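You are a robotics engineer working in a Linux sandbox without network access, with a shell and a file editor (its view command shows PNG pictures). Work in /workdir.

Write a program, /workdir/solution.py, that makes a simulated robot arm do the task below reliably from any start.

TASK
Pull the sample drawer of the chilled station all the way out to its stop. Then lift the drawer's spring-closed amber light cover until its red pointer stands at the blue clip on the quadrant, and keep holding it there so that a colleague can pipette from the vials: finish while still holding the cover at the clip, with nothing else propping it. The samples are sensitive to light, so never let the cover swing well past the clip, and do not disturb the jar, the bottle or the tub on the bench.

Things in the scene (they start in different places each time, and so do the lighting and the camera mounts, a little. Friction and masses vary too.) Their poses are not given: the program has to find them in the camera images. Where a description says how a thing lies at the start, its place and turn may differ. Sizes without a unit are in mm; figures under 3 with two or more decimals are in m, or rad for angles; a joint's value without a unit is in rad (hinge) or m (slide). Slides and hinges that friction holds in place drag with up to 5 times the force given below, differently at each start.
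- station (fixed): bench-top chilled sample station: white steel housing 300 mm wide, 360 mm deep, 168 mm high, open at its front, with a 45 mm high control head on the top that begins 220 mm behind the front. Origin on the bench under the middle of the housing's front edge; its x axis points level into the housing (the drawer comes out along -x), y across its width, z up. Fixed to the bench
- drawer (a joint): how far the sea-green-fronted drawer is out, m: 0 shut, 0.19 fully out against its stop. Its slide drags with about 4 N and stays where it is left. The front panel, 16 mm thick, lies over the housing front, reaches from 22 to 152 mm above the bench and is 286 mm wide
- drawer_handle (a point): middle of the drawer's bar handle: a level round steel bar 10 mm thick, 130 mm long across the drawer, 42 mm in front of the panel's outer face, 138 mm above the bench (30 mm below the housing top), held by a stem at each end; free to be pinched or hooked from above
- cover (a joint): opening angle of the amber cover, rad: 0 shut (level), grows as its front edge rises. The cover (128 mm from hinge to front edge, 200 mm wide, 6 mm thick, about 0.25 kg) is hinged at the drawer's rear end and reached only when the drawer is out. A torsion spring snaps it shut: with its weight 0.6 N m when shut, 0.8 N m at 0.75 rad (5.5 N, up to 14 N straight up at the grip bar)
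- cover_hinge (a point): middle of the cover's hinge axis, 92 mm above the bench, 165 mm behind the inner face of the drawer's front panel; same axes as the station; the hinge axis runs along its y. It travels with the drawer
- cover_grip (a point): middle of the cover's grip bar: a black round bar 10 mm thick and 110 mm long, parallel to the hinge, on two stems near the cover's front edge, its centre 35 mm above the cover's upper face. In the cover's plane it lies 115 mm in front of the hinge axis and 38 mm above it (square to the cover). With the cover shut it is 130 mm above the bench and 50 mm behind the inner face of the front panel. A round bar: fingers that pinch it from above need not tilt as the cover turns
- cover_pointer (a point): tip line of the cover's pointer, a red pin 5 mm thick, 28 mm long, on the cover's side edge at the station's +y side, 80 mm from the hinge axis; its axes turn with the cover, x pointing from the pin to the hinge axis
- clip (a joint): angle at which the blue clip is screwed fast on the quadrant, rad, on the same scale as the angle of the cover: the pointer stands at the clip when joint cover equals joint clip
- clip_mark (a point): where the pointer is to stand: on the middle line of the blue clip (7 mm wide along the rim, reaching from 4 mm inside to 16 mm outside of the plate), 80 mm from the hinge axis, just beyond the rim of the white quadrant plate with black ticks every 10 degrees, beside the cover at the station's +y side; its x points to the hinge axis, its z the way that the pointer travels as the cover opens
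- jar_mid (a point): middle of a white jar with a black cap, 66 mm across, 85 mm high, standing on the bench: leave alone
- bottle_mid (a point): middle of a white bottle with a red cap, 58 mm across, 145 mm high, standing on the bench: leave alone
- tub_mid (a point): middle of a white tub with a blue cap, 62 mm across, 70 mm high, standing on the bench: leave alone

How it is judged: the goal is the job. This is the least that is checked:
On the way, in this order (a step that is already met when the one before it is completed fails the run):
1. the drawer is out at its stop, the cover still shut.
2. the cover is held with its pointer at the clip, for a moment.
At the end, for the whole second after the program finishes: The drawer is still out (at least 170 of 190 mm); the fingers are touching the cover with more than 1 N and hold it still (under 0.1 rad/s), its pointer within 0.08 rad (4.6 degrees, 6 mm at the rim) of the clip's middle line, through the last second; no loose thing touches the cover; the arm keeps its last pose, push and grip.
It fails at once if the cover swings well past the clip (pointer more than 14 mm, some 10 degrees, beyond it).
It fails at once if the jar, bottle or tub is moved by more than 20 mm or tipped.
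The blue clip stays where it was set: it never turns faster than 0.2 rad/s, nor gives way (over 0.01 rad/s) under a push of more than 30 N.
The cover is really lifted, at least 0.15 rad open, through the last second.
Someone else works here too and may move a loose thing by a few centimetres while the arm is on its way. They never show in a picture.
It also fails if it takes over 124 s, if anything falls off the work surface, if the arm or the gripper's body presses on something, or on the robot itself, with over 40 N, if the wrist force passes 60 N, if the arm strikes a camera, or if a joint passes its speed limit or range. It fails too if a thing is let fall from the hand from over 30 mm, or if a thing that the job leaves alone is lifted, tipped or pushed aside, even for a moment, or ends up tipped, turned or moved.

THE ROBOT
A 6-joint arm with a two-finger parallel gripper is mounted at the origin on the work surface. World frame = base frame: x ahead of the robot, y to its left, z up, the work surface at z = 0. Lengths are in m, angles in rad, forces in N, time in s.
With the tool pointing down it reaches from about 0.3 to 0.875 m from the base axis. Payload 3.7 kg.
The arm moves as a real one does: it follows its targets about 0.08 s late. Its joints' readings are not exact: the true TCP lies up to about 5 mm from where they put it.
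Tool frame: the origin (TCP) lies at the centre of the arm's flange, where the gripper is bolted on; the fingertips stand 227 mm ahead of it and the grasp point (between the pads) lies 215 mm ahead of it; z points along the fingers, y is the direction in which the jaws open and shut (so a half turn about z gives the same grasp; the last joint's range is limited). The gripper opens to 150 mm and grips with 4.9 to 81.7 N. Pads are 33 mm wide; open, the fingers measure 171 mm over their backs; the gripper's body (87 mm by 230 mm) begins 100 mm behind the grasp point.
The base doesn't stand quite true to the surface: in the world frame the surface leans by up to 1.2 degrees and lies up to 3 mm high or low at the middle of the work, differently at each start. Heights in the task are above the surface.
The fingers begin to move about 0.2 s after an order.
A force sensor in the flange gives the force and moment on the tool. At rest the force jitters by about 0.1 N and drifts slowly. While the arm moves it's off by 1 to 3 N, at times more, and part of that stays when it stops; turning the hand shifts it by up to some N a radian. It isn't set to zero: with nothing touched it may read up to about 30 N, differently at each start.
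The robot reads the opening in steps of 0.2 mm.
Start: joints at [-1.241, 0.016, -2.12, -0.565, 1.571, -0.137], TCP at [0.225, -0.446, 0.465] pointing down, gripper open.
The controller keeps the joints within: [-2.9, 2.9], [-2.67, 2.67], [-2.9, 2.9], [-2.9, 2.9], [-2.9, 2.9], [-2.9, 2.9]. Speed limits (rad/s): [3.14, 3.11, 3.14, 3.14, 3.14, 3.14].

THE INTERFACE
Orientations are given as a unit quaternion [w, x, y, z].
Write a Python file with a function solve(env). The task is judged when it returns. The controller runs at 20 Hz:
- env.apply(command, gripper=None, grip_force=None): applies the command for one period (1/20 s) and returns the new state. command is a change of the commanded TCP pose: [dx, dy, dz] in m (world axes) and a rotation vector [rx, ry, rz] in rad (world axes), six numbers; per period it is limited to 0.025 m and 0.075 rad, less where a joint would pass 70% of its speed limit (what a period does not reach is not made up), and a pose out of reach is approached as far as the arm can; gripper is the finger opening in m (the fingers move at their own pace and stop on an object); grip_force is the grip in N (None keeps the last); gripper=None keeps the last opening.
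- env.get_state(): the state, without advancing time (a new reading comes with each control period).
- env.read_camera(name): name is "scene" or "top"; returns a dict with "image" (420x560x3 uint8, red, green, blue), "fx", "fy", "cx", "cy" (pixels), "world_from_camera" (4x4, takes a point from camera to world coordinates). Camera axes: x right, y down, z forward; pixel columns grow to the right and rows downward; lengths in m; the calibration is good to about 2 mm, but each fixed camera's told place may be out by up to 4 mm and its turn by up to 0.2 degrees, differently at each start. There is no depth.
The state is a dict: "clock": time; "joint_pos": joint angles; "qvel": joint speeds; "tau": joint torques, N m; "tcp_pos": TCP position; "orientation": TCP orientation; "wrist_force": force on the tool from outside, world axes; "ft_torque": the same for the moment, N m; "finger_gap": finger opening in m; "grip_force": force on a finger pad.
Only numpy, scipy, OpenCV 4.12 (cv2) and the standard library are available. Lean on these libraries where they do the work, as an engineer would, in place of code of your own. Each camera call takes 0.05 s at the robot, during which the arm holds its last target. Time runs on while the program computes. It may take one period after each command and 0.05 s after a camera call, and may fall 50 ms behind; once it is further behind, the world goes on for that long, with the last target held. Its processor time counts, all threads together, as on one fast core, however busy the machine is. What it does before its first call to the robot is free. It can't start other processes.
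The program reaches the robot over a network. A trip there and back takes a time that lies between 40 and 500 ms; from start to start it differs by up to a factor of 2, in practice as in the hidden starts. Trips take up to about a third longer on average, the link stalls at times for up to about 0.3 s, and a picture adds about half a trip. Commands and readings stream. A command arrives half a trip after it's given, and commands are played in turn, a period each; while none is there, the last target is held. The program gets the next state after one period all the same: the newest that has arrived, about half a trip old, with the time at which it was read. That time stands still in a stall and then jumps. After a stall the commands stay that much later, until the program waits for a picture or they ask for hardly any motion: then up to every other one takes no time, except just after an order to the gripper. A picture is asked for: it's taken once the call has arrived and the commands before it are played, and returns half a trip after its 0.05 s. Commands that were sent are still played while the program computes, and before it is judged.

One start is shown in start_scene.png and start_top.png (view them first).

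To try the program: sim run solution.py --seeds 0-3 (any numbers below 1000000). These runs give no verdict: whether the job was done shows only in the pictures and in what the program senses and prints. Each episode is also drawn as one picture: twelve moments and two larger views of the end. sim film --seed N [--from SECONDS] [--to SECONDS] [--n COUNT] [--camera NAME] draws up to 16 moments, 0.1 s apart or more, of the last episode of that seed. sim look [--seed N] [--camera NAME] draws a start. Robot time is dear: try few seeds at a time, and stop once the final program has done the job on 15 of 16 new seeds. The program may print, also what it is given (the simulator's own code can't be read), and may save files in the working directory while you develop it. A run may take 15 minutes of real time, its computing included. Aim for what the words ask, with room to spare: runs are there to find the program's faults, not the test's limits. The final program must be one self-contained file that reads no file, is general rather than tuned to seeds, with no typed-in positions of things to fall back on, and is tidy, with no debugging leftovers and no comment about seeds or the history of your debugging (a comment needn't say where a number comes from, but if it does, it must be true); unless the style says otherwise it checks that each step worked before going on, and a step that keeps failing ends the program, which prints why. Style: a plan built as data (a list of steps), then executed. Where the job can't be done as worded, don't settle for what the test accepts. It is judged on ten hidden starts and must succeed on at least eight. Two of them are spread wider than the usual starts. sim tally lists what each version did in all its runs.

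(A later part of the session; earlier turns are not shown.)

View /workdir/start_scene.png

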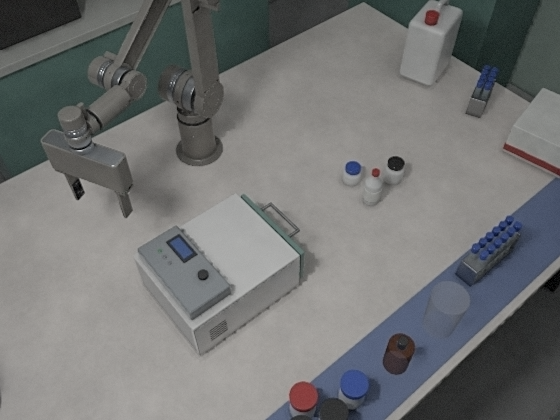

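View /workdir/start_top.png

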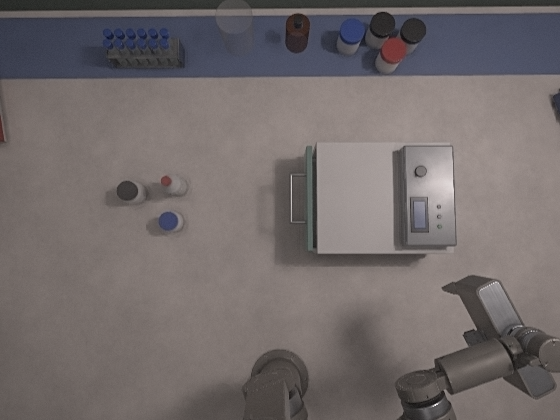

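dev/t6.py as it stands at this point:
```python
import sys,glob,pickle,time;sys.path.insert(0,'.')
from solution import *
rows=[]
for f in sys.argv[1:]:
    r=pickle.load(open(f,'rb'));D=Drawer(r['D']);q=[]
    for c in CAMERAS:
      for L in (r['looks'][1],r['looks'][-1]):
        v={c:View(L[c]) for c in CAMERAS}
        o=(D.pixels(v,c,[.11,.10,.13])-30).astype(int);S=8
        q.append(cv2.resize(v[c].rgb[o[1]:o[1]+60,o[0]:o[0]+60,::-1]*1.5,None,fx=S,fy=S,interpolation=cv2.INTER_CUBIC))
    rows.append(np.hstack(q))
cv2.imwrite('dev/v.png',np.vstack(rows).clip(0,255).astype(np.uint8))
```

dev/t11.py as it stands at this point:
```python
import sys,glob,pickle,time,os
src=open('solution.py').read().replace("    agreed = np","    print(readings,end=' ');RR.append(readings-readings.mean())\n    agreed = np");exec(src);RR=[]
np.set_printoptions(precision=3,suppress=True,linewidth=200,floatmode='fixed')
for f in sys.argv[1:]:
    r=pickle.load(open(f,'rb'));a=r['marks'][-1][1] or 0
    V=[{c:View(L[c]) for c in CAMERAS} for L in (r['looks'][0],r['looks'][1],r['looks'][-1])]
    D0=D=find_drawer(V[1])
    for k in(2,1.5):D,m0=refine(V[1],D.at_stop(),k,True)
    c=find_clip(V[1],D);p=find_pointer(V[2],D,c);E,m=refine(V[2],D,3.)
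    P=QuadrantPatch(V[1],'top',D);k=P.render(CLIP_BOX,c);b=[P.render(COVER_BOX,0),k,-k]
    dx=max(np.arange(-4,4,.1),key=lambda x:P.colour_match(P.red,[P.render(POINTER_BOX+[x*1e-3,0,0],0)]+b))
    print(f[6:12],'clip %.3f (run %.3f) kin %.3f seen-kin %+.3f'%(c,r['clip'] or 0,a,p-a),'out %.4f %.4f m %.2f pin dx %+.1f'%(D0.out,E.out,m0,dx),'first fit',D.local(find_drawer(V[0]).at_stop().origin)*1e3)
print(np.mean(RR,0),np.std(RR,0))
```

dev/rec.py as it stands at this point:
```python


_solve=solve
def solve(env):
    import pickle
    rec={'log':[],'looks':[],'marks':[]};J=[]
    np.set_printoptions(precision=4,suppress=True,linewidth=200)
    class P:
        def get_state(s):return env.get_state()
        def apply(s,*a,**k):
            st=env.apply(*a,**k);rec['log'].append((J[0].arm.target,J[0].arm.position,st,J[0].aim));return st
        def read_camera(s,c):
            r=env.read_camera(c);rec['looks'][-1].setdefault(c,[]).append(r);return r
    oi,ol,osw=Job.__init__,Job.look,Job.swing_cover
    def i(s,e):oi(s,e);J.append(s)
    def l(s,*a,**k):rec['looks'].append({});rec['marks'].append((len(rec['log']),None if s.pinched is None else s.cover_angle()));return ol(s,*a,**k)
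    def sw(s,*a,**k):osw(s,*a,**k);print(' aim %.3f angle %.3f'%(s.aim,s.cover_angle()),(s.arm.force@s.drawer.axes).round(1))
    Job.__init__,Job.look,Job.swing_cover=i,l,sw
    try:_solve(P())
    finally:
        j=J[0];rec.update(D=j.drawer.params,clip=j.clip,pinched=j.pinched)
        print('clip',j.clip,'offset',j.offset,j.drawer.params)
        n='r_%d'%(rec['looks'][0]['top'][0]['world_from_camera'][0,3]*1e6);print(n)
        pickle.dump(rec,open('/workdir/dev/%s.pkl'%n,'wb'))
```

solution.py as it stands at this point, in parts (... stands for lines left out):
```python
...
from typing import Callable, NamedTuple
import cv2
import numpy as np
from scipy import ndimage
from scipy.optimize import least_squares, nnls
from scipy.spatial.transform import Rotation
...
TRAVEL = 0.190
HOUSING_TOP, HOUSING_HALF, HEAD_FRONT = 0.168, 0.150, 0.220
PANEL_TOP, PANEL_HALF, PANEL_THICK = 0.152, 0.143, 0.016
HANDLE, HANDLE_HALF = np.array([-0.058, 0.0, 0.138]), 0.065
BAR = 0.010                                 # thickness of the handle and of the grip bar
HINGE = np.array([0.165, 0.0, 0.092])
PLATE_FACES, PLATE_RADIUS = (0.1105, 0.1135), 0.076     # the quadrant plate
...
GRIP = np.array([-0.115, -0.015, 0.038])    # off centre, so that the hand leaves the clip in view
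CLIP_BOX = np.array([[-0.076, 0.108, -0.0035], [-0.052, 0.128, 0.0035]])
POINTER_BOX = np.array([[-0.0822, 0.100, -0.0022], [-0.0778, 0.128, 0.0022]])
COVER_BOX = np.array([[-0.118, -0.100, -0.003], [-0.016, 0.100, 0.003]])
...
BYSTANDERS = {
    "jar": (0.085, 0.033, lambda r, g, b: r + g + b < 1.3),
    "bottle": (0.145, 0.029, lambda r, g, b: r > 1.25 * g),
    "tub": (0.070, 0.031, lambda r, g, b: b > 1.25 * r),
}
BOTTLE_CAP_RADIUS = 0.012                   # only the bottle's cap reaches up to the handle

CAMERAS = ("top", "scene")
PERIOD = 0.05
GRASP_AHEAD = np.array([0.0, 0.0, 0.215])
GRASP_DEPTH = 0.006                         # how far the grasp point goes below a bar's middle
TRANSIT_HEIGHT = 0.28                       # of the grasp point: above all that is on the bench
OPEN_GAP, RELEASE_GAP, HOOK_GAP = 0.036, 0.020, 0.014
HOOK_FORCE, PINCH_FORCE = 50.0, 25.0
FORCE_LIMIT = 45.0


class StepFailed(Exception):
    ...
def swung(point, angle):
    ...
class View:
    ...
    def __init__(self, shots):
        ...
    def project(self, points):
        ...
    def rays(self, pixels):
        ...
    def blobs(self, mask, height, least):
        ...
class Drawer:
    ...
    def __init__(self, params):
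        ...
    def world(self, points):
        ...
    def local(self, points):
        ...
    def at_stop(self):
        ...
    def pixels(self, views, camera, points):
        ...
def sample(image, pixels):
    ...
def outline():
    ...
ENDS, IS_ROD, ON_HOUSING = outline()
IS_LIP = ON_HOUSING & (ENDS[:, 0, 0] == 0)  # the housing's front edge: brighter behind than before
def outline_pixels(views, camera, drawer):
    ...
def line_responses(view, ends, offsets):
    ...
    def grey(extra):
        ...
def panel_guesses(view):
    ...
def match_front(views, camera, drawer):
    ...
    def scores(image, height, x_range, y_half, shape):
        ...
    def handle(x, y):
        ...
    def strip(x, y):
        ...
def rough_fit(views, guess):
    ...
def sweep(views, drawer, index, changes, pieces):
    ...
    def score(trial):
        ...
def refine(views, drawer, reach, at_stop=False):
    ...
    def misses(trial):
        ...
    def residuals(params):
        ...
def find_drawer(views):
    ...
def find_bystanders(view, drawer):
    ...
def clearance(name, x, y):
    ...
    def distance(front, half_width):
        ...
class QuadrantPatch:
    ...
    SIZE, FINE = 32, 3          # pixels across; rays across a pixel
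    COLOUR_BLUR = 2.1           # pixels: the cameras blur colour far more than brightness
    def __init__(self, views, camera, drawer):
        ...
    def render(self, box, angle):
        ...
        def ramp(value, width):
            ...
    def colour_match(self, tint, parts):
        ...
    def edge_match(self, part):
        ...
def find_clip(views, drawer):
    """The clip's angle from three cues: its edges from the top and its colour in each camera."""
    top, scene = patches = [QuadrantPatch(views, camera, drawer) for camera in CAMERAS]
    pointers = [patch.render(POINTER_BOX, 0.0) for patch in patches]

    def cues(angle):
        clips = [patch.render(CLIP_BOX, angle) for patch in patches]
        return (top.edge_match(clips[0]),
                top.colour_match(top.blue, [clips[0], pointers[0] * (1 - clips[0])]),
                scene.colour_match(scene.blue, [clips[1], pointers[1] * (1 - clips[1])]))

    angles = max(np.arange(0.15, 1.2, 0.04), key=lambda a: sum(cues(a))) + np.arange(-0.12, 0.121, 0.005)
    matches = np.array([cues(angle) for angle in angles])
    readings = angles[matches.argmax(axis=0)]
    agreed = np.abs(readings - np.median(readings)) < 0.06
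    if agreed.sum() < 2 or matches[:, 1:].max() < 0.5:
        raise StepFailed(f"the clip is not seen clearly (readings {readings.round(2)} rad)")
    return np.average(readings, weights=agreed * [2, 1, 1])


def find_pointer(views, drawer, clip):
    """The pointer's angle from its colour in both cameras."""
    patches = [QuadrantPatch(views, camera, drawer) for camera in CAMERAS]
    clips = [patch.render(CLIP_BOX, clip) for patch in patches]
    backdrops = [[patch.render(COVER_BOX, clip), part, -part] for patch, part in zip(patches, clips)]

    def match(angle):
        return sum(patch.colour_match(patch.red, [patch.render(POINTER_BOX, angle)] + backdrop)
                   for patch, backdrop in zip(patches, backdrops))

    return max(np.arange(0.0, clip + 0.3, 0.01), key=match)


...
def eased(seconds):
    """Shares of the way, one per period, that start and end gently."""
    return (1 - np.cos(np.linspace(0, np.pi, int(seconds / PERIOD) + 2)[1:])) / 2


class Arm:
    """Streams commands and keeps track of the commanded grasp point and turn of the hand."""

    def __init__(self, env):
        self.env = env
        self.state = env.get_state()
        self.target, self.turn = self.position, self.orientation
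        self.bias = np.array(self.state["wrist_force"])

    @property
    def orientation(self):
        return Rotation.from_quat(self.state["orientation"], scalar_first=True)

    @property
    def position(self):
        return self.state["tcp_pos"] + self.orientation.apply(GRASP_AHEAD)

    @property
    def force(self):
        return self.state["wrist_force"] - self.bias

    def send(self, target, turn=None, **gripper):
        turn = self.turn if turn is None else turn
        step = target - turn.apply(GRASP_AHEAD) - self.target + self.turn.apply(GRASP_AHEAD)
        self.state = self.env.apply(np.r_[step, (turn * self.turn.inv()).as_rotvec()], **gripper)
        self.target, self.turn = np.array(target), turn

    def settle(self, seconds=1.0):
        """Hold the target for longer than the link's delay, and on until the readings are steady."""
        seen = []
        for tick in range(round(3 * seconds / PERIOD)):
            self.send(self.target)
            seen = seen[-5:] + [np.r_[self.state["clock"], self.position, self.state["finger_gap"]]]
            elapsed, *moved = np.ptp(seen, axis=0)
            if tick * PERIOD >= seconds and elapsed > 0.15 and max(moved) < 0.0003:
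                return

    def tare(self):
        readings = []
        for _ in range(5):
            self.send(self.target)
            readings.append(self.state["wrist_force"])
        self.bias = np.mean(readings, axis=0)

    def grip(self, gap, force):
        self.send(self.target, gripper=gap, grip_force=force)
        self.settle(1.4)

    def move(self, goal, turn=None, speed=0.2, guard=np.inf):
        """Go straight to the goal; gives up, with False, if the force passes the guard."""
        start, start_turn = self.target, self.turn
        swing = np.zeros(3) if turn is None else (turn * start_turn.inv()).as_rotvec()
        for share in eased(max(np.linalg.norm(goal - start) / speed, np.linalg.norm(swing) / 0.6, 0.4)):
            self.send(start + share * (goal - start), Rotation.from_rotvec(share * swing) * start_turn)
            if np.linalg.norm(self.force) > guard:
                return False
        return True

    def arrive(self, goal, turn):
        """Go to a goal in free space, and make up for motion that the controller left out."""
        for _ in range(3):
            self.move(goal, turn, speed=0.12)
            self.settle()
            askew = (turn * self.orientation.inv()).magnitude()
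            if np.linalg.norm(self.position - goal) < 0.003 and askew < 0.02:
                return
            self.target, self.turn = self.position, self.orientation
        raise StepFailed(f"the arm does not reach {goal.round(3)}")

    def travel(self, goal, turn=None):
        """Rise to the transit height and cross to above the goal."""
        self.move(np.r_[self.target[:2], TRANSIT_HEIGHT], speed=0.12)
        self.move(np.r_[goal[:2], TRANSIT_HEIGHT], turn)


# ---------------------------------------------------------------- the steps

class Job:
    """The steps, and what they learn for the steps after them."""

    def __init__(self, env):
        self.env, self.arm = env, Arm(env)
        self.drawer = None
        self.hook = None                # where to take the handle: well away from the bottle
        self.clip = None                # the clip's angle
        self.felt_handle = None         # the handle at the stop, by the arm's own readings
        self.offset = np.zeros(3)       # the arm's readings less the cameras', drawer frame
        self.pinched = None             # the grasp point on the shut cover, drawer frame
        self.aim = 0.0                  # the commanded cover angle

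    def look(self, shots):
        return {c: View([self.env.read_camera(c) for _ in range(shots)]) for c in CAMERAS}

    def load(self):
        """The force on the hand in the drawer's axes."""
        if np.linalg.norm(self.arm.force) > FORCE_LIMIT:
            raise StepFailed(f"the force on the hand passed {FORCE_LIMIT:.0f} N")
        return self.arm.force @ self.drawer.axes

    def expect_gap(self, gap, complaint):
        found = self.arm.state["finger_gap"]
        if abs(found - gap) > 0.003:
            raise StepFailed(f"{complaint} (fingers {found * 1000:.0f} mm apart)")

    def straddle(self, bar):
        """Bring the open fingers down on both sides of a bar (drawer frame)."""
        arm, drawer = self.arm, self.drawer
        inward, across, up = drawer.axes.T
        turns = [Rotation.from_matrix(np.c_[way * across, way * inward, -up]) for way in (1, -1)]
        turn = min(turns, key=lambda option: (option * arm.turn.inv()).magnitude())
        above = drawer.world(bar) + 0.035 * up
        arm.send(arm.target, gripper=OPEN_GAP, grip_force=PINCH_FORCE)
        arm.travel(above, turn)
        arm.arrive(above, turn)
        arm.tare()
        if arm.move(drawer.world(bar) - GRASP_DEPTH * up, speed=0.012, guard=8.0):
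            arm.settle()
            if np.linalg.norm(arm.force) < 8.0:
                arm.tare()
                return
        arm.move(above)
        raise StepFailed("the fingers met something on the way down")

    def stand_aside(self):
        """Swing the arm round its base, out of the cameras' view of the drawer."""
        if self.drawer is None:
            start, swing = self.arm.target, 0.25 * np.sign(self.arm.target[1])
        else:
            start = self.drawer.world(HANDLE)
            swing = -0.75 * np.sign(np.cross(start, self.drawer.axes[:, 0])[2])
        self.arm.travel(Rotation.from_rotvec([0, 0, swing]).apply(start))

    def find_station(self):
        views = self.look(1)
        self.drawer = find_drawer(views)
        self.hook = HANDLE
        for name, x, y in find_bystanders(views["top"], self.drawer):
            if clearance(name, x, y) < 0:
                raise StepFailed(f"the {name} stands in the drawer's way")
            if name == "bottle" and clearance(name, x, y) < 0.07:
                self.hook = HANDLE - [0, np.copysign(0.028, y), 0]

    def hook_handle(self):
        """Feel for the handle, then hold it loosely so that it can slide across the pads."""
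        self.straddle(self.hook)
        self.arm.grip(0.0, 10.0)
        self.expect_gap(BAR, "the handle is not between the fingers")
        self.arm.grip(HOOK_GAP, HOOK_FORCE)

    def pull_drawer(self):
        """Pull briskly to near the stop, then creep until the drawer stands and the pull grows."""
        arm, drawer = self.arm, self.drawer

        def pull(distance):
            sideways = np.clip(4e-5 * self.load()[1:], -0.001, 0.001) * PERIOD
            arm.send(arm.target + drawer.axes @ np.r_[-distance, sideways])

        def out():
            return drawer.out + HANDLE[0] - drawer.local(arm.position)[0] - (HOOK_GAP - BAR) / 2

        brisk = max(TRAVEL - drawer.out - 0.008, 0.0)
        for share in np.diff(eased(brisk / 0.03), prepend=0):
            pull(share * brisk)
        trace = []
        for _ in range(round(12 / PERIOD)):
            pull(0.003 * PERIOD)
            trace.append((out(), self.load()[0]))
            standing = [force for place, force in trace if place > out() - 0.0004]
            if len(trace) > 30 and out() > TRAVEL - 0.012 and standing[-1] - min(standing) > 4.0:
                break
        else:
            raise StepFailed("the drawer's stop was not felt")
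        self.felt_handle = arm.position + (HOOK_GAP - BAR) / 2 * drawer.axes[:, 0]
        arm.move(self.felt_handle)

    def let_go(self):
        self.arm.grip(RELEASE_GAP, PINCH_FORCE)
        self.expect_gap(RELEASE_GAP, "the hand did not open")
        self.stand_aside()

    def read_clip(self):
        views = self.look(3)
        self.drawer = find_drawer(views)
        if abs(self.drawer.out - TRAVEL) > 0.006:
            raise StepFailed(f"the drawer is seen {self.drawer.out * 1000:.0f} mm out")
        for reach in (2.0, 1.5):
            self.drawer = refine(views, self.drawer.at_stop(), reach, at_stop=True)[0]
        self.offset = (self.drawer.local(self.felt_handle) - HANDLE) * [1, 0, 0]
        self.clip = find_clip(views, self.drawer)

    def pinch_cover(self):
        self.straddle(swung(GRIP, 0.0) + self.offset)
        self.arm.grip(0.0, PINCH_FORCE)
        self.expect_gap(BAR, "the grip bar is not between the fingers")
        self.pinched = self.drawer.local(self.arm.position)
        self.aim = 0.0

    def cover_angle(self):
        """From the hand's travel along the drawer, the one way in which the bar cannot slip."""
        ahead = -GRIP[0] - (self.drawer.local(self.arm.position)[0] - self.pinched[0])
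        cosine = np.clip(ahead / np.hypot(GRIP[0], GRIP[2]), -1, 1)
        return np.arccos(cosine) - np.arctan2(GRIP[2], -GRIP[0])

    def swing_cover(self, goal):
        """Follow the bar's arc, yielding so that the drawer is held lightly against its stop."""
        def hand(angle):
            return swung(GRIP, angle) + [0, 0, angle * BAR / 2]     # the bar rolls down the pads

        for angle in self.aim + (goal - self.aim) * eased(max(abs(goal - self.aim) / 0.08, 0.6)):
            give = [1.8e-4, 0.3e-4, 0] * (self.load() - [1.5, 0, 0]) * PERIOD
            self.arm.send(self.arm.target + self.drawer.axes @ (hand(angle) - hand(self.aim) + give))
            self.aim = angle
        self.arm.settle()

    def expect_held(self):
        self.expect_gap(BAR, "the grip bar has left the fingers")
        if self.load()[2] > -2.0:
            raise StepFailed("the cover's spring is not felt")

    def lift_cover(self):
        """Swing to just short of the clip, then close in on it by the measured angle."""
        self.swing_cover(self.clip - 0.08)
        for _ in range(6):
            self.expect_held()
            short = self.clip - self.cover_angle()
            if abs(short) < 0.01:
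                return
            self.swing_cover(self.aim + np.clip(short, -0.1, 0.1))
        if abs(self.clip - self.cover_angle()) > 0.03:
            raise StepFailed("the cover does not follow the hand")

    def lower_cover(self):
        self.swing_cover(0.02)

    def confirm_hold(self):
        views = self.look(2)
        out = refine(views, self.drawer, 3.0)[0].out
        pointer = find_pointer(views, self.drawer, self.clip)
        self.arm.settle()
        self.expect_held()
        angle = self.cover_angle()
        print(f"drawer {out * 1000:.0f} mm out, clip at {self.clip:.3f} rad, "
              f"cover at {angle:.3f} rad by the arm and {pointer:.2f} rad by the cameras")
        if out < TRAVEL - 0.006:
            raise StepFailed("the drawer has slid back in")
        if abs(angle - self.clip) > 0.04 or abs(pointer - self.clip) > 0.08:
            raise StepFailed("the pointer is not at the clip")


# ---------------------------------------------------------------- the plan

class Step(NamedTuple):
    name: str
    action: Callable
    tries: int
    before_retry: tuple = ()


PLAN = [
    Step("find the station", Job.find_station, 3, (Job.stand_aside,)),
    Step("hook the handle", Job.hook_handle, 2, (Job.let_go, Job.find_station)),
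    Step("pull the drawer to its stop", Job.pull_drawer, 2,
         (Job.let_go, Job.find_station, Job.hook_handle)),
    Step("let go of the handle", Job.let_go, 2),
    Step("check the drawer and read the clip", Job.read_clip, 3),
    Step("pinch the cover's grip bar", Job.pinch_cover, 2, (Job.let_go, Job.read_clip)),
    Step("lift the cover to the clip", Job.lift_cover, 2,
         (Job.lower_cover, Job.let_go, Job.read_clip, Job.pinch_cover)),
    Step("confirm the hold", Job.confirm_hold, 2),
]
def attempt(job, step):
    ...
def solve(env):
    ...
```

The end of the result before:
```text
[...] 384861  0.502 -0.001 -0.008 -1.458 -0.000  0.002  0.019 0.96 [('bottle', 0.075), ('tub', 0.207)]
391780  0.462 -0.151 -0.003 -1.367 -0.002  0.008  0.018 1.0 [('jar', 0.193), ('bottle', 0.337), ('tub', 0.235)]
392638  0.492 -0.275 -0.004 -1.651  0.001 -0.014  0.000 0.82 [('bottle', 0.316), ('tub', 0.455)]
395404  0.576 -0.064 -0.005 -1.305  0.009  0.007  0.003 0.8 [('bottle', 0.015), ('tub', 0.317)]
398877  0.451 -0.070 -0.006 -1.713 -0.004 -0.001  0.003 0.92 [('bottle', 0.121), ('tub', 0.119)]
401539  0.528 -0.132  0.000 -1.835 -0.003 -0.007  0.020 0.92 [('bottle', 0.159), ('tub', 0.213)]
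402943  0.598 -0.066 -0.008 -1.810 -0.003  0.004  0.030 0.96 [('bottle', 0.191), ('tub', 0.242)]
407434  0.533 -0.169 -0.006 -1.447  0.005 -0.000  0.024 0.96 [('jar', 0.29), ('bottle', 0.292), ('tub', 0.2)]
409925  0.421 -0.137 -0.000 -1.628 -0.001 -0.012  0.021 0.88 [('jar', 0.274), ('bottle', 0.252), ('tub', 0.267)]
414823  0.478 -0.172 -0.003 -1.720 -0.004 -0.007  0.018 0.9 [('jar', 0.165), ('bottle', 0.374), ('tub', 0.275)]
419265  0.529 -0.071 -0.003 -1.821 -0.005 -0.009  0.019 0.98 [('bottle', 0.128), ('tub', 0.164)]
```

```bash
cd /workdir; python3 - <<'E'
s=open('solution.py').read()
def rep(a,b):
    global s
    assert s.count(a)==1,a
    s=s.replace(a,b)
def between(a,b,new):
    global s
    i=s.index(a);j=s.index(b,i) if b else len(s)
    s=s[:i]+new+s[j:]
between('        self.hook = HANDLE\n','        self.arm.grip(0.0, 10.0)','''        self.bystanders = list(find_bystanders(views["top"], self.drawer))

    def hook_handle(self):
        """Feel for the handle, away from the bottle, then hold it loosely so that it can slide."""
        aside = 0.0
        for name, x, y in self.bystanders:
            if name == "bottle" and clearance(name, x, y) < 0.07:
                aside = -np.copysign(0.028, y)
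        self.straddle(HANDLE + [0, aside, 0])
''')
rep("        self.hook = None                # where to take the handle: well away from the bottle\n","        self.bystanders = []            # the containers seen ahead of the drawer\n")
rep('''    def pull_drawer''','''    def check_way(self):
        """Look for the containers again, near where they were: someone may have moved them."""
        for name, x, y in find_bystanders(View([self.env.read_camera("top")]), self.drawer):
            known = any(name == was and np.hypot(x - x0, y - y0) < 0.08 for was, x0, y0 in self.bystanders)
            if known and clearance(name, x, y) < 0:
                raise StepFailed(f"the {name} stands in the drawer's way")

    def pull_drawer''')
rep('''    Step("pull the drawer''','''    Step("see a clear way for the drawer", Job.check_way, 3),
    Step("pull the drawer''')
rep("Job.find_station, Job.hook_handle))","Job.find_station, Job.hook_handle, Job.check_way))")
rep("GRASP_DEPTH = 0.006 ","GRASP_DEPTH = 0.007 ")
rep("[0, 0, angle * BAR / 2]     # the bar rolls down the pads","[0, 0, angle * BAR_SINK]")
rep("TRANSIT_HEIGHT = 0.28 ","BAR_SINK = 0.0065                           # m per rad that the grip bar rolls and slips down the pads\nTRANSIT_HEIGHT = 0.28 ")
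open('solution.py','w').write(s)
s=open('dev/rec.py').read()
rep("rec['looks'][-1].setdefault(c,[]).append(r);return r","(rec['looks'][-1] if len(rec['log'])==rec['marks'][-1][0] else rec).setdefault(c,[]).append(r);return r")
rep("        print('clip',j.clip,'offset',j.offset,j.drawer.params)\n","")
rep("    try:_solve(P())","    try:_solve(P());J[0].arm.settle(2.0)")
open('dev/rec.py','w').write(s)
E
cat solution.py dev/rec.py > dev/exp2.py; sim run dev/exp2.py --seeds 9,35,44; F=$(ls -t dev/r_*.pkl|head -3); python3 dev/t6.py $F; OMP_NUM_THREADS=1 python3 dev/t11.py $F; python3 - $F <<'E'
import pickle,sys;exec(open('solution.py').read())
for f in sys.argv[1:]:
    r=pickle.load(open(f,'rb'));D=Drawer(r['D'])
    for L in(r['looks'][0],r,r['looks'][-1]):print([(n,round(x*1e3),round(y*1e3)) for n,x,y in find_bystanders(View(L['top']),D)])
    print('hold 2s: mm',np.ptp([l[1] for l in r['log'][-40:]],axis=0)*1e3,'N',np.ptp([l[2]['wrist_force'] for l in r['log'][-40:]],axis=0))
E
```

View /workdir/dev/v.png

```text
seed 9: ran (66.34 s, 1.24 s of it while the program computed)
  peaks (forces smoothed over 0.04 s; joint_speed as a share of its limit): {'wrist_N': 25.26, 'joint_speed': 0.24}
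  printed:
     aim 0.683 angle 0.658 [ -0.2   8.6 -14.8]
     aim 0.783 angle 0.752 [ -2.4   7.2 -13.3]
     aim 0.793 angle 0.758 [ -1.7   7.4 -14.4]
    drawer 189 mm out, clip at 0.763 rad, cover at 0.758 rad by the arm and 0.77 rad by the cameras
    done: holding the cover at the clip
    r_391153
seed 35: ran (65.74 s, 0.88 s of it while the program computed)
  peaks (forces smoothed over 0.04 s; joint_speed as a share of its limit): {'wrist_N': 21.54, 'joint_speed': 0.23}
  printed:
     aim 0.338 angle 0.327 [  1.3   8.5 -10.3]
     aim 0.429 angle 0.416 [  1.3   7.7 -10.7]
    drawer 191 mm out, clip at 0.418 rad, cover at 0.416 rad by the arm and 0.42 rad by the cameras
    done: holding the cover at the clip
    r_395404
seed 44: ran (64.15 s, 1.04 s of it while the program computed)
  peaks (forces smoothed over 0.04 s; joint_speed as a share of its limit): {'wrist_N': 24.57, 'joint_speed': 0.29}
  printed:
     aim 0.648 angle 0.670 [  1.    9.  -17.9]
     aim 0.705 angle 0.726 [  1.9  11.1 -22.3]
    drawer 190 mm out, clip at 0.728 rad, cover at 0.726 rad by the arm and 0.75 rad by the cameras
    done: holding the cover at the clip
    r_379827
seed 9 drawn, picture: /workdir/pics/film_49_9.png
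seed 35 drawn, picture: /workdir/pics/film_49_35.png
seed 44 drawn, picture: /workdir/pics/film_49_44.png
3 run
[0.765 0.760 0.760] 391153 clip 0.763 (run 0.763) kin 0.758 seen-kin +0.012 out 0.1888 0.1887 m 0.94 pin dx +1.5 first fit [-1.774 -0.391  0.633]
[0.430 0.395 0.510] 395404 clip 0.418 (run 0.418) kin 0.416 seen-kin +0.004 out 0.1915 0.1911 m 0.88 pin dx -0.3 first fit [-0.401  0.081 -4.195]
[0.725 0.690 0.770] 379827 clip 0.728 (run 0.728) kin 0.726 seen-kin +0.024 out 0.1897 0.1897 m 0.96 pin dx +0.6 first fit [-1.169  0.213  2.699]
[-0.005 -0.030  0.035] [0.008 0.021 0.028]
[('jar', -344, 194), ('jar', -64, -522), ('bottle', -259, 3), ('tub', -485, 22)]
[('jar', -345, 195), ('bottle', -259, 3), ('tub', -485, 22)]
[('jar', -344, 195), ('bottle', -259, 3), ('tub', -485, 22)]
hold 2s: mm [0.00205842 0.00366889 0.00427096] N [0.60705366 0.53285713 0.61023906]
[('bottle', -60, 150), ('tub', -365, -37)]
[('bottle', -60, 150), ('tub', -365, -37)]
[('bottle', -60, 150), ('tub', -365, -37)]
hold 2s: mm [0.00307479 0.00464731 0.00388941] N [0.58410122 0.59379728 0.475317  ]
[('bottle', -99, 14)]
[('bottle', -99, 13)]
[('bottle', -99, 14)]
hold 2s: mm [0.0026271  0.00254591 0.00240035] N [0.47897549 0.44019725 0.48872758]
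```

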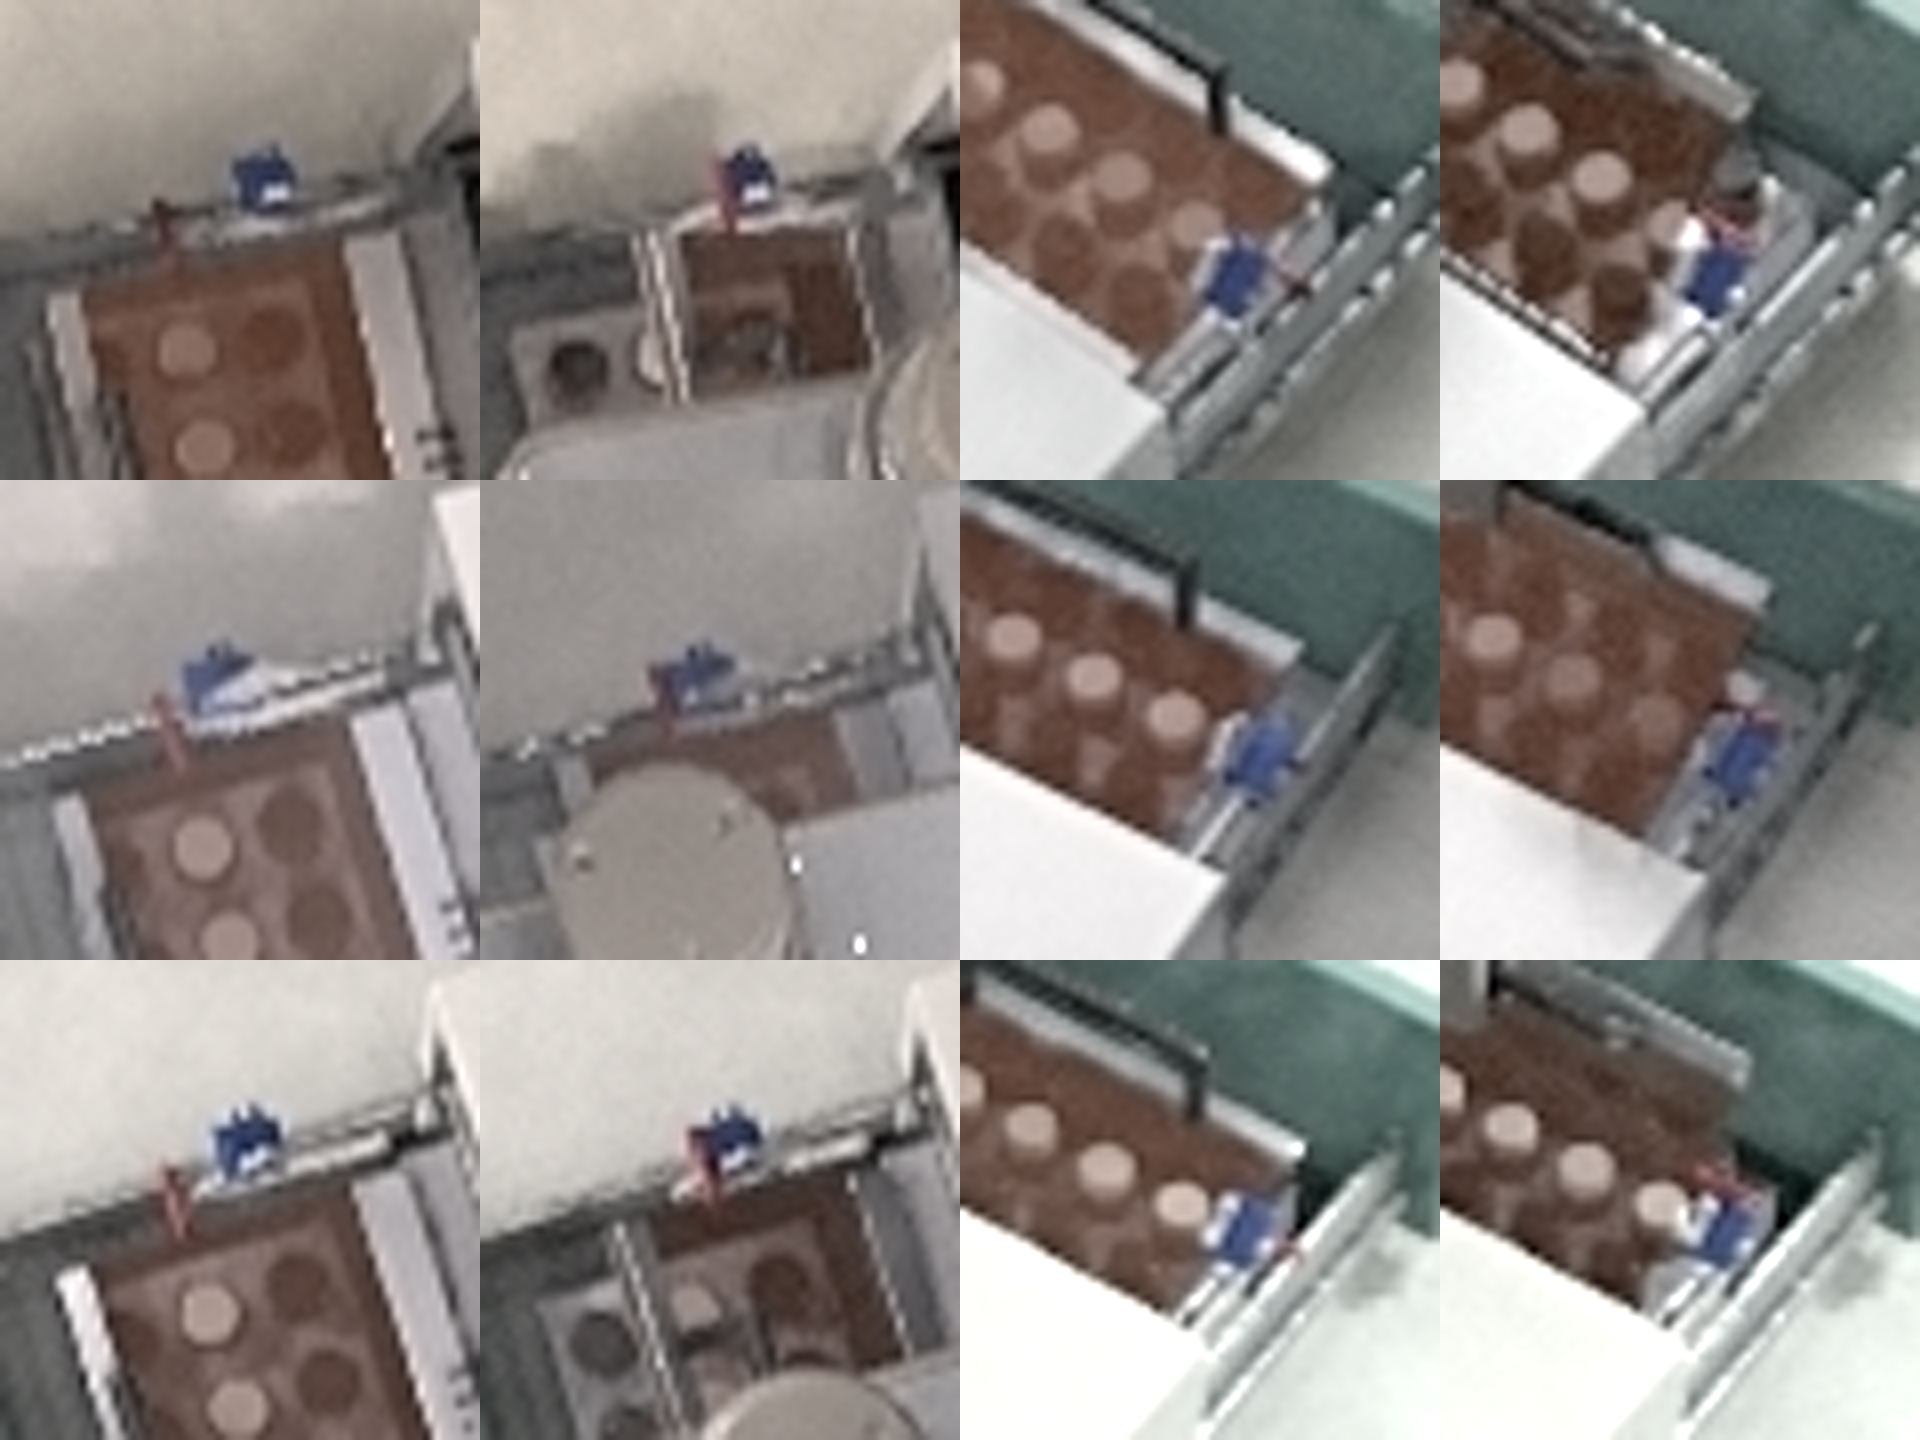

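```bash
cd /workdir; python3 - <<'E'
s=open('solution.py').read()
i=s.index('    agreed = np');j=s.index('def find_pointer')
s=s[:i]+'''    tamed = np.clip(readings, np.median(readings) - 0.06, np.median(readings) + 0.06)
    if np.diff(np.sort(readings)).min() > 0.07 or matches[:, 1:].max() < 0.5:
        raise StepFailed(f"the clip is not seen clearly (readings {readings.round(2)} rad)")
    return np.average(tamed, weights=[2, 1, 1])


'''+s[j:]
open('solution.py','w').write(s)
E
sed -n 1,55p solution.py; sed -n '/- moving/,$p' solution.py; awk 'length>105' solution.py
```

```bash
cd /workdir; sim run solution.py --seeds 100-107
```

```text
"""Pull out the station's drawer, then lift its light cover to the blue clip and hold it.

The drawer is found by fitting its outline to both cameras' pictures, and its stop is found
by feel. The clip's angle is read from the pictures; the cover's angle follows from where the
fingers have taken its grip bar. PLAN, at the end, lists the steps.
"""
from typing import Callable, NamedTuple

import cv2
import numpy as np
from scipy import ndimage
from scipy.optimize import least_squares, nnls
from scipy.spatial.transform import Rotation

# Geometry in m, in the drawer frame: the station's axes, with the origin on the bench under
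# the middle of the front panel's inner face.
TRAVEL = 0.190
HOUSING_TOP, HOUSING_HALF, HEAD_FRONT = 0.168, 0.150, 0.220
PANEL_TOP, PANEL_HALF, PANEL_THICK = 0.152, 0.143, 0.016
HANDLE, HANDLE_HALF = np.array([-0.058, 0.0, 0.138]), 0.065
BAR = 0.010                                 # thickness of the handle and of the grip bar
HINGE = np.array([0.165, 0.0, 0.092])
PLATE_FACES, PLATE_RADIUS = (0.1105, 0.1135), 0.076     # the quadrant plate
# Parts that turn about the hinge, relative to it and at angle 0; boxes by two corners.
GRIP = np.array([-0.115, -0.015, 0.038])    # off centre, so that the hand leaves the clip in view
CLIP_BOX = np.array([[-0.076, 0.108, -0.0035], [-0.052, 0.128, 0.0035]])
POINTER_BOX = np.array([[-0.0822, 0.100, -0.0022], [-0.0778, 0.128, 0.0022]])
COVER_BOX = np.array([[-0.118, -0.100, -0.003], [-0.016, 0.100, 0.003]])
# Things to leave alone: height, radius, and a test for the cap's colour (the bench is 1, 1, 1).
BYSTANDERS = {
    "jar": (0.085, 0.033, lambda r, g, b: r + g + b < 1.3),
    "bottle": (0.145, 0.029, lambda r, g, b: r > 1.25 * g),
    "tub": (0.070, 0.031, lambda r, g, b: b > 1.25 * r),
}
BOTTLE_CAP_RADIUS = 0.012                   # only the bottle's cap reaches up to the handle

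CAMERAS = ("top", "scene")
PERIOD = 0.05
GRASP_AHEAD = np.array([0.0, 0.0, 0.215])
GRASP_DEPTH = 0.007                         # how far the grasp point goes below a bar's middle
BAR_SINK = 0.0065                           # m per rad that the grip bar rolls and slips down the pads
TRANSIT_HEIGHT = 0.28                       # of the grasp point: above all that is on the bench
OPEN_GAP, RELEASE_GAP, HOOK_GAP = 0.036, 0.020, 0.014
HOOK_FORCE, PINCH_FORCE = 50.0, 25.0
FORCE_LIMIT = 45.0


class StepFailed(Exception):
    """A step's check did not pass."""


def swung(point, angle):
    """Drawer-frame position of a point that has turned about the cover's hinge."""
    return HINGE + Rotation.from_rotvec([0, angle, 0]).apply(point)

# ---------------------------------------------------------------- moving

def eased(seconds):
    """Shares of the way, one per period, that start and end gently."""
    return (1 - np.cos(np.linspace(0, np.pi, int(seconds / PERIOD) + 2)[1:])) / 2


class Arm:
    """Streams commands and keeps track of the commanded grasp point and turn of the hand."""

    def __init__(self, env):
        self.env = env
        self.state = env.get_state()
        self.target, self.turn = self.position, self.orientation
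        self.bias = np.array(self.state["wrist_force"])

    @property
    def orientation(self):
        return Rotation.from_quat(self.state["orientation"], scalar_first=True)

    @property
    def position(self):
        return self.state["tcp_pos"] + self.orientation.apply(GRASP_AHEAD)

    @property
    def force(self):
        return self.state["wrist_force"] - self.bias

    def send(self, target, turn=None, **gripper):
        turn = self.turn if turn is None else turn
        step = target - turn.apply(GRASP_AHEAD) - self.target + self.turn.apply(GRASP_AHEAD)
        self.state = self.env.apply(np.r_[step, (turn * self.turn.inv()).as_rotvec()], **gripper)
        self.target, self.turn = np.array(target), turn

    def settle(self, seconds=1.0):
        """Hold the target for longer than the link's delay, and on until the readings are steady."""
        seen = []
        for tick in range(round(3 * seconds / PERIOD)):
            self.send(self.target)
            seen = seen[-5:] + [np.r_[self.state["clock"], self.position, self.state["finger_gap"]]]
            elapsed, *moved = np.ptp(seen, axis=0)
            if tick * PERIOD >= seconds and elapsed > 0.15 and max(moved) < 0.0003:
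                return

    def tare(self):
        readings = []
        for _ in range(5):
            self.send(self.target)
            readings.append(self.state["wrist_force"])
        self.bias = np.mean(readings, axis=0)

    def grip(self, gap, force):
        self.send(self.target, gripper=gap, grip_force=force)
        self.settle(1.4)

    def move(self, goal, turn=None, speed=0.2, guard=np.inf):
        """Go straight to the goal; gives up, with False, if the force passes the guard."""
        start, start_turn = self.target, self.turn
        swing = np.zeros(3) if turn is None else (turn * start_turn.inv()).as_rotvec()
        for share in eased(max(np.linalg.norm(goal - start) / speed, np.linalg.norm(swing) / 0.6, 0.4)):
            self.send(start + share * (goal - start), Rotation.from_rotvec(share * swing) * start_turn)
            if np.linalg.norm(self.force) > guard:
                return False
        return True

    def arrive(self, goal, turn):
        """Go to a goal in free space, and make up for motion that the controller left out."""
        for _ in range(3):
            self.move(goal, turn, speed=0.12)
            self.settle()
            askew = (turn * self.orientation.inv()).magnitude()
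            if np.linalg.norm(self.position - goal) < 0.003 and askew < 0.02:
                return
            self.target, self.turn = self.position, self.orientation
        raise StepFailed(f"the arm does not reach {goal.round(3)}")

    def travel(self, goal, turn=None):
        """Rise to the transit height and cross to above the goal."""
        self.move(np.r_[self.target[:2], TRANSIT_HEIGHT], speed=0.12)
        self.move(np.r_[goal[:2], TRANSIT_HEIGHT], turn)


# ---------------------------------------------------------------- the steps

class Job:
    """The steps, and what they learn for the steps after them."""

    def __init__(self, env):
        self.env, self.arm = env, Arm(env)
        self.drawer = None
        self.bystanders = []            # the containers seen ahead of the drawer
        self.clip = None                # the clip's angle
        self.felt_handle = None         # the handle at the stop, by the arm's own readings
        self.offset = np.zeros(3)       # the arm's readings less the cameras', drawer frame
        self.pinched = None             # the grasp point on the shut cover, drawer frame
        self.aim = 0.0                  # the commanded cover angle

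    def look(self, shots):
        return {c: View([self.env.read_camera(c) for _ in range(shots)]) for c in CAMERAS}

    def load(self):
        """The force on the hand in the drawer's axes."""
        if np.linalg.norm(self.arm.force) > FORCE_LIMIT:
            raise StepFailed(f"the force on the hand passed {FORCE_LIMIT:.0f} N")
        return self.arm.force @ self.drawer.axes

    def expect_gap(self, gap, complaint):
        found = self.arm.state["finger_gap"]
        if abs(found - gap) > 0.003:
            raise StepFailed(f"{complaint} (fingers {found * 1000:.0f} mm apart)")

    def straddle(self, bar):
        """Bring the open fingers down on both sides of a bar (drawer frame)."""
        arm, drawer = self.arm, self.drawer
        inward, across, up = drawer.axes.T
        turns = [Rotation.from_matrix(np.c_[way * across, way * inward, -up]) for way in (1, -1)]
        turn = min(turns, key=lambda option: (option * arm.turn.inv()).magnitude())
        above = drawer.world(bar) + 0.035 * up
        arm.send(arm.target, gripper=OPEN_GAP, grip_force=PINCH_FORCE)
        arm.travel(above, turn)
        arm.arrive(above, turn)
        arm.tare()
        if arm.move(drawer.world(bar) - GRASP_DEPTH * up, speed=0.012, guard=8.0):
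            arm.settle()
            if np.linalg.norm(arm.force) < 8.0:
                arm.tare()
                return
        arm.move(above)
        raise StepFailed("the fingers met something on the way down")

    def stand_aside(self):
        """Swing the arm round its base, out of the cameras' view of the drawer."""
        if self.drawer is None:
            start, swing = self.arm.target, 0.25 * np.sign(self.arm.target[1])
        else:
            start = self.drawer.world(HANDLE)
            swing = -0.75 * np.sign(np.cross(start, self.drawer.axes[:, 0])[2])
        self.arm.travel(Rotation.from_rotvec([0, 0, swing]).apply(start))

    def find_station(self):
        views = self.look(1)
        self.drawer = find_drawer(views)
        self.bystanders = list(find_bystanders(views["top"], self.drawer))

    def hook_handle(self):
        """Feel for the handle, away from the bottle, then hold it loosely so that it can slide."""
        aside = 0.0
        for name, x, y in self.bystanders:
            if name == "bottle" and clearance(name, x, y) < 0.07:
                aside = -np.copysign(0.028, y)
        self.straddle(HANDLE + [0, aside, 0])
        self.arm.grip(0.0, 10.0)
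        self.expect_gap(BAR, "the handle is not between the fingers")
        self.arm.grip(HOOK_GAP, HOOK_FORCE)

    def check_way(self):
        """Look for the containers again, near where they were: someone may have moved them."""
        for name, x, y in find_bystanders(View([self.env.read_camera("top")]), self.drawer):
            known = any(name == was and np.hypot(x - x0, y - y0) < 0.08 for was, x0, y0 in self.bystanders)
            if known and clearance(name, x, y) < 0:
                raise StepFailed(f"the {name} stands in the drawer's way")

    def pull_drawer(self):
        """Pull briskly to near the stop, then creep until the drawer stands and the pull grows."""
        arm, drawer = self.arm, self.drawer

        def pull(distance):
            sideways = np.clip(4e-5 * self.load()[1:], -0.001, 0.001) * PERIOD
            arm.send(arm.target + drawer.axes @ np.r_[-distance, sideways])

        def out():
            return drawer.out + HANDLE[0] - drawer.local(arm.position)[0] - (HOOK_GAP - BAR) / 2

        brisk = max(TRAVEL - drawer.out - 0.008, 0.0)
        for share in np.diff(eased(brisk / 0.03), prepend=0):
            pull(share * brisk)
        trace = []
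        for _ in range(round(12 / PERIOD)):
            pull(0.003 * PERIOD)
            trace.append((out(), self.load()[0]))
            standing = [force for place, force in trace if place > out() - 0.0004]
            if len(trace) > 30 and out() > TRAVEL - 0.012 and standing[-1] - min(standing) > 4.0:
                break
        else:
            raise StepFailed("the drawer's stop was not felt")
        self.felt_handle = arm.position + (HOOK_GAP - BAR) / 2 * drawer.axes[:, 0]
        arm.move(self.felt_handle)

    def let_go(self):
        self.arm.grip(RELEASE_GAP, PINCH_FORCE)
        self.expect_gap(RELEASE_GAP, "the hand did not open")
        self.stand_aside()

    def read_clip(self):
        views = self.look(3)
        self.drawer = find_drawer(views)
        if abs(self.drawer.out - TRAVEL) > 0.006:
            raise StepFailed(f"the drawer is seen {self.drawer.out * 1000:.0f} mm out")
        for reach in (2.0, 1.5):
            self.drawer = refine(views, self.drawer.at_stop(), reach, at_stop=True)[0]
        self.offset = (self.drawer.local(self.felt_handle) - HANDLE) * [1, 0, 0]
        self.clip = find_clip(views, self.drawer)

    def pinch_cover(self):
        self.straddle(swung(GRIP, 0.0) + self.offset)
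        self.arm.grip(0.0, PINCH_FORCE)
        self.expect_gap(BAR, "the grip bar is not between the fingers")
        self.pinched = self.drawer.local(self.arm.position)
        self.aim = 0.0

    def cover_angle(self):
        """From the hand's travel along the drawer, the one way in which the bar cannot slip."""
        ahead = -GRIP[0] - (self.drawer.local(self.arm.position)[0] - self.pinched[0])
        cosine = np.clip(ahead / np.hypot(GRIP[0], GRIP[2]), -1, 1)
        return np.arccos(cosine) - np.arctan2(GRIP[2], -GRIP[0])

    def swing_cover(self, goal):
        """Follow the bar's arc, yielding so that the drawer is held lightly against its stop."""
        def hand(angle):
            return swung(GRIP, angle) + [0, 0, angle * BAR_SINK]

        for angle in self.aim + (goal - self.aim) * eased(max(abs(goal - self.aim) / 0.08, 0.6)):
            give = [1.8e-4, 0.3e-4, 0] * (self.load() - [1.5, 0, 0]) * PERIOD
            self.arm.send(self.arm.target + self.drawer.axes @ (hand(angle) - hand(self.aim) + give))
            self.aim = angle
        self.arm.settle()

    def expect_held(self):
        self.expect_gap(BAR, "the grip bar has left the fingers")
        if self.load()[2] > -2.0:
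            raise StepFailed("the cover's spring is not felt")

    def lift_cover(self):
        """Swing to just short of the clip, then close in on it by the measured angle."""
        self.swing_cover(self.clip - 0.08)
        for _ in range(6):
            self.expect_held()
            short = self.clip - self.cover_angle()
            if abs(short) < 0.01:
                return
            self.swing_cover(self.aim + np.clip(short, -0.1, 0.1))
        if abs(self.clip - self.cover_angle()) > 0.03:
            raise StepFailed("the cover does not follow the hand")

    def lower_cover(self):
        self.swing_cover(0.02)

    def confirm_hold(self):
        views = self.look(2)
        out = refine(views, self.drawer, 3.0)[0].out
        pointer = find_pointer(views, self.drawer, self.clip)
        self.arm.settle()
        self.expect_held()
        angle = self.cover_angle()
        print(f"drawer {out * 1000:.0f} mm out, clip at {self.clip:.3f} rad, "
              f"cover at {angle:.3f} rad by the arm and {pointer:.2f} rad by the cameras")
        if out < TRAVEL - 0.006:
            raise StepFailed("the drawer has slid back in")
        if abs(angle - self.clip) > 0.04 or abs(pointer - self.clip) > 0.08:
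            raise StepFailed("the pointer is not at the clip")


# ---------------------------------------------------------------- the plan

class Step(NamedTuple):
    name: str
    action: Callable
    tries: int
    before_retry: tuple = ()


PLAN = [
    Step("find the station", Job.find_station, 3, (Job.stand_aside,)),
    Step("hook the handle", Job.hook_handle, 2, (Job.let_go, Job.find_station)),
    Step("see a clear way for the drawer", Job.check_way, 3),
    Step("pull the drawer to its stop", Job.pull_drawer, 2,
         (Job.let_go, Job.find_station, Job.hook_handle, Job.check_way)),
    Step("let go of the handle", Job.let_go, 2),
    Step("check the drawer and read the clip", Job.read_clip, 3),
    Step("pinch the cover's grip bar", Job.pinch_cover, 2, (Job.let_go, Job.read_clip)),
    Step("lift the cover to the clip", Job.lift_cover, 2,
         (Job.lower_cover, Job.let_go, Job.read_clip, Job.pinch_cover)),
    Step("confirm the hold", Job.confirm_hold, 2),
]


def attempt(job, step):
    """Run a step until its checks pass or its tries are used up."""
    for tried in range(step.tries):
        try:
            for action in (step.before_retry if tried else ()) + (step.action,):
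                action(job)
            return True
        except StepFailed as failure:
            print(f"{step.name}, try {tried + 1} of {step.tries}: {failure}")
    return False


def solve(env):
    job = Job(env)
    for step in PLAN:
        if not attempt(job, step):
            print(f"stopped: could not {step.name}")
            return
    print("done: holding the cover at the clip")
            known = any(name == was and np.hypot(x - x0, y - y0) < 0.08 for was, x0, y0 in self.bystanders)
```

```text
seed 100: ran (61.58 s, 1.15 s of it while the program computed)
  peaks (forces smoothed over 0.04 s; joint_speed as a share of its limit): {'wrist_N': 20.37, 'joint_speed': 0.23}
  printed:
    drawer 191 mm out, clip at 0.618 rad, cover at 0.612 rad by the arm and 0.61 rad by the cameras
    done: holding the cover at the clip
seed 101: ran (63.36 s, 1.12 s of it while the program computed)
  peaks (forces smoothed over 0.04 s; joint_speed as a share of its limit): {'wrist_N': 22.27, 'joint_speed': 0.23}
  printed:
    drawer 190 mm out, clip at 0.728 rad, cover at 0.725 rad by the arm and 0.72 rad by the cameras
    done: holding the cover at the clip
seed 102: ran (63.46 s, 0.98 s of it while the program computed)
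  peaks (forces smoothed over 0.04 s; joint_speed as a share of its limit): {'wrist_N': 29.3, 'joint_speed': 0.24}
  printed:
    drawer 192 mm out, clip at 0.583 rad, cover at 0.580 rad by the arm and 0.56 rad by the cameras
    done: holding the cover at the clip
seed 103: ran (62.14 s, 1.06 s of it while the program computed)
  peaks (forces smoothed over 0.04 s; joint_speed as a share of its limit): {'wrist_N': 33.14, 'joint_speed': 0.26}
  printed:
    drawer 190 mm out, clip at 0.493 rad, cover at 0.486 rad by the arm and 0.53 rad by the cameras
    done: holding the cover at the clip
seed 104: ran (62.08 s, 1.21 s of it while the program computed)
  peaks (forces smoothed over 0.04 s; joint_speed as a share of its limit): {'wrist_N': 20.52, 'joint_speed': 0.21}
  printed:
    drawer 191 mm out, clip at 0.686 rad, cover at 0.685 rad by the arm and 0.69 rad by the cameras
    done: holding the cover at the clip
seed 105: ran (58.19 s, 1.06 s of it while the program computed)
  peaks (forces smoothed over 0.04 s; joint_speed as a share of its limit): {'wrist_N': 20.87, 'joint_speed': 0.22}
  printed:
    drawer 190 mm out, clip at 0.524 rad, cover at 0.525 rad by the arm and 0.57 rad by the cameras
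    done: holding the cover at the clip
seed 106: ran (61.3 s, 1.53 s of it while the program computed)
  peaks (forces smoothed over 0.04 s; joint_speed as a share of its limit): {'wrist_N': 20.75, 'joint_speed': 0.22}
  printed:
    drawer 190 mm out, clip at 0.514 rad, cover at 0.513 rad by the arm and 0.54 rad by the cameras
    done: holding the cover at the clip
seed 107: ran (59.25 s, 1.0 s of it while the program computed)
  peaks (forces smoothed over 0.04 s; joint_speed as a share of its limit): {'wrist_N': 21.82, 'joint_speed': 0.23}
  printed:
    drawer 190 mm out, clip at 0.445 rad, cover at 0.448 rad by the arm and 0.46 rad by the cameras
    done: holding the cover at the clip
seed 100 drawn, picture: /workdir/pics/film_57_100.png
seed 101 drawn, picture: /workdir/pics/film_57_101.png
seed 102 drawn, picture: /workdir/pics/film_57_102.png
seed 103 drawn, picture: /workdir/pics/film_57_103.png
seed 104 drawn, picture: /workdir/pics/film_57_104.png
seed 105 drawn, picture: /workdir/pics/film_57_105.png
seed 106 drawn, picture: /workdir/pics/film_57_106.png
seed 107 drawn, picture: /workdir/pics/film_57_107.png
8 run
```

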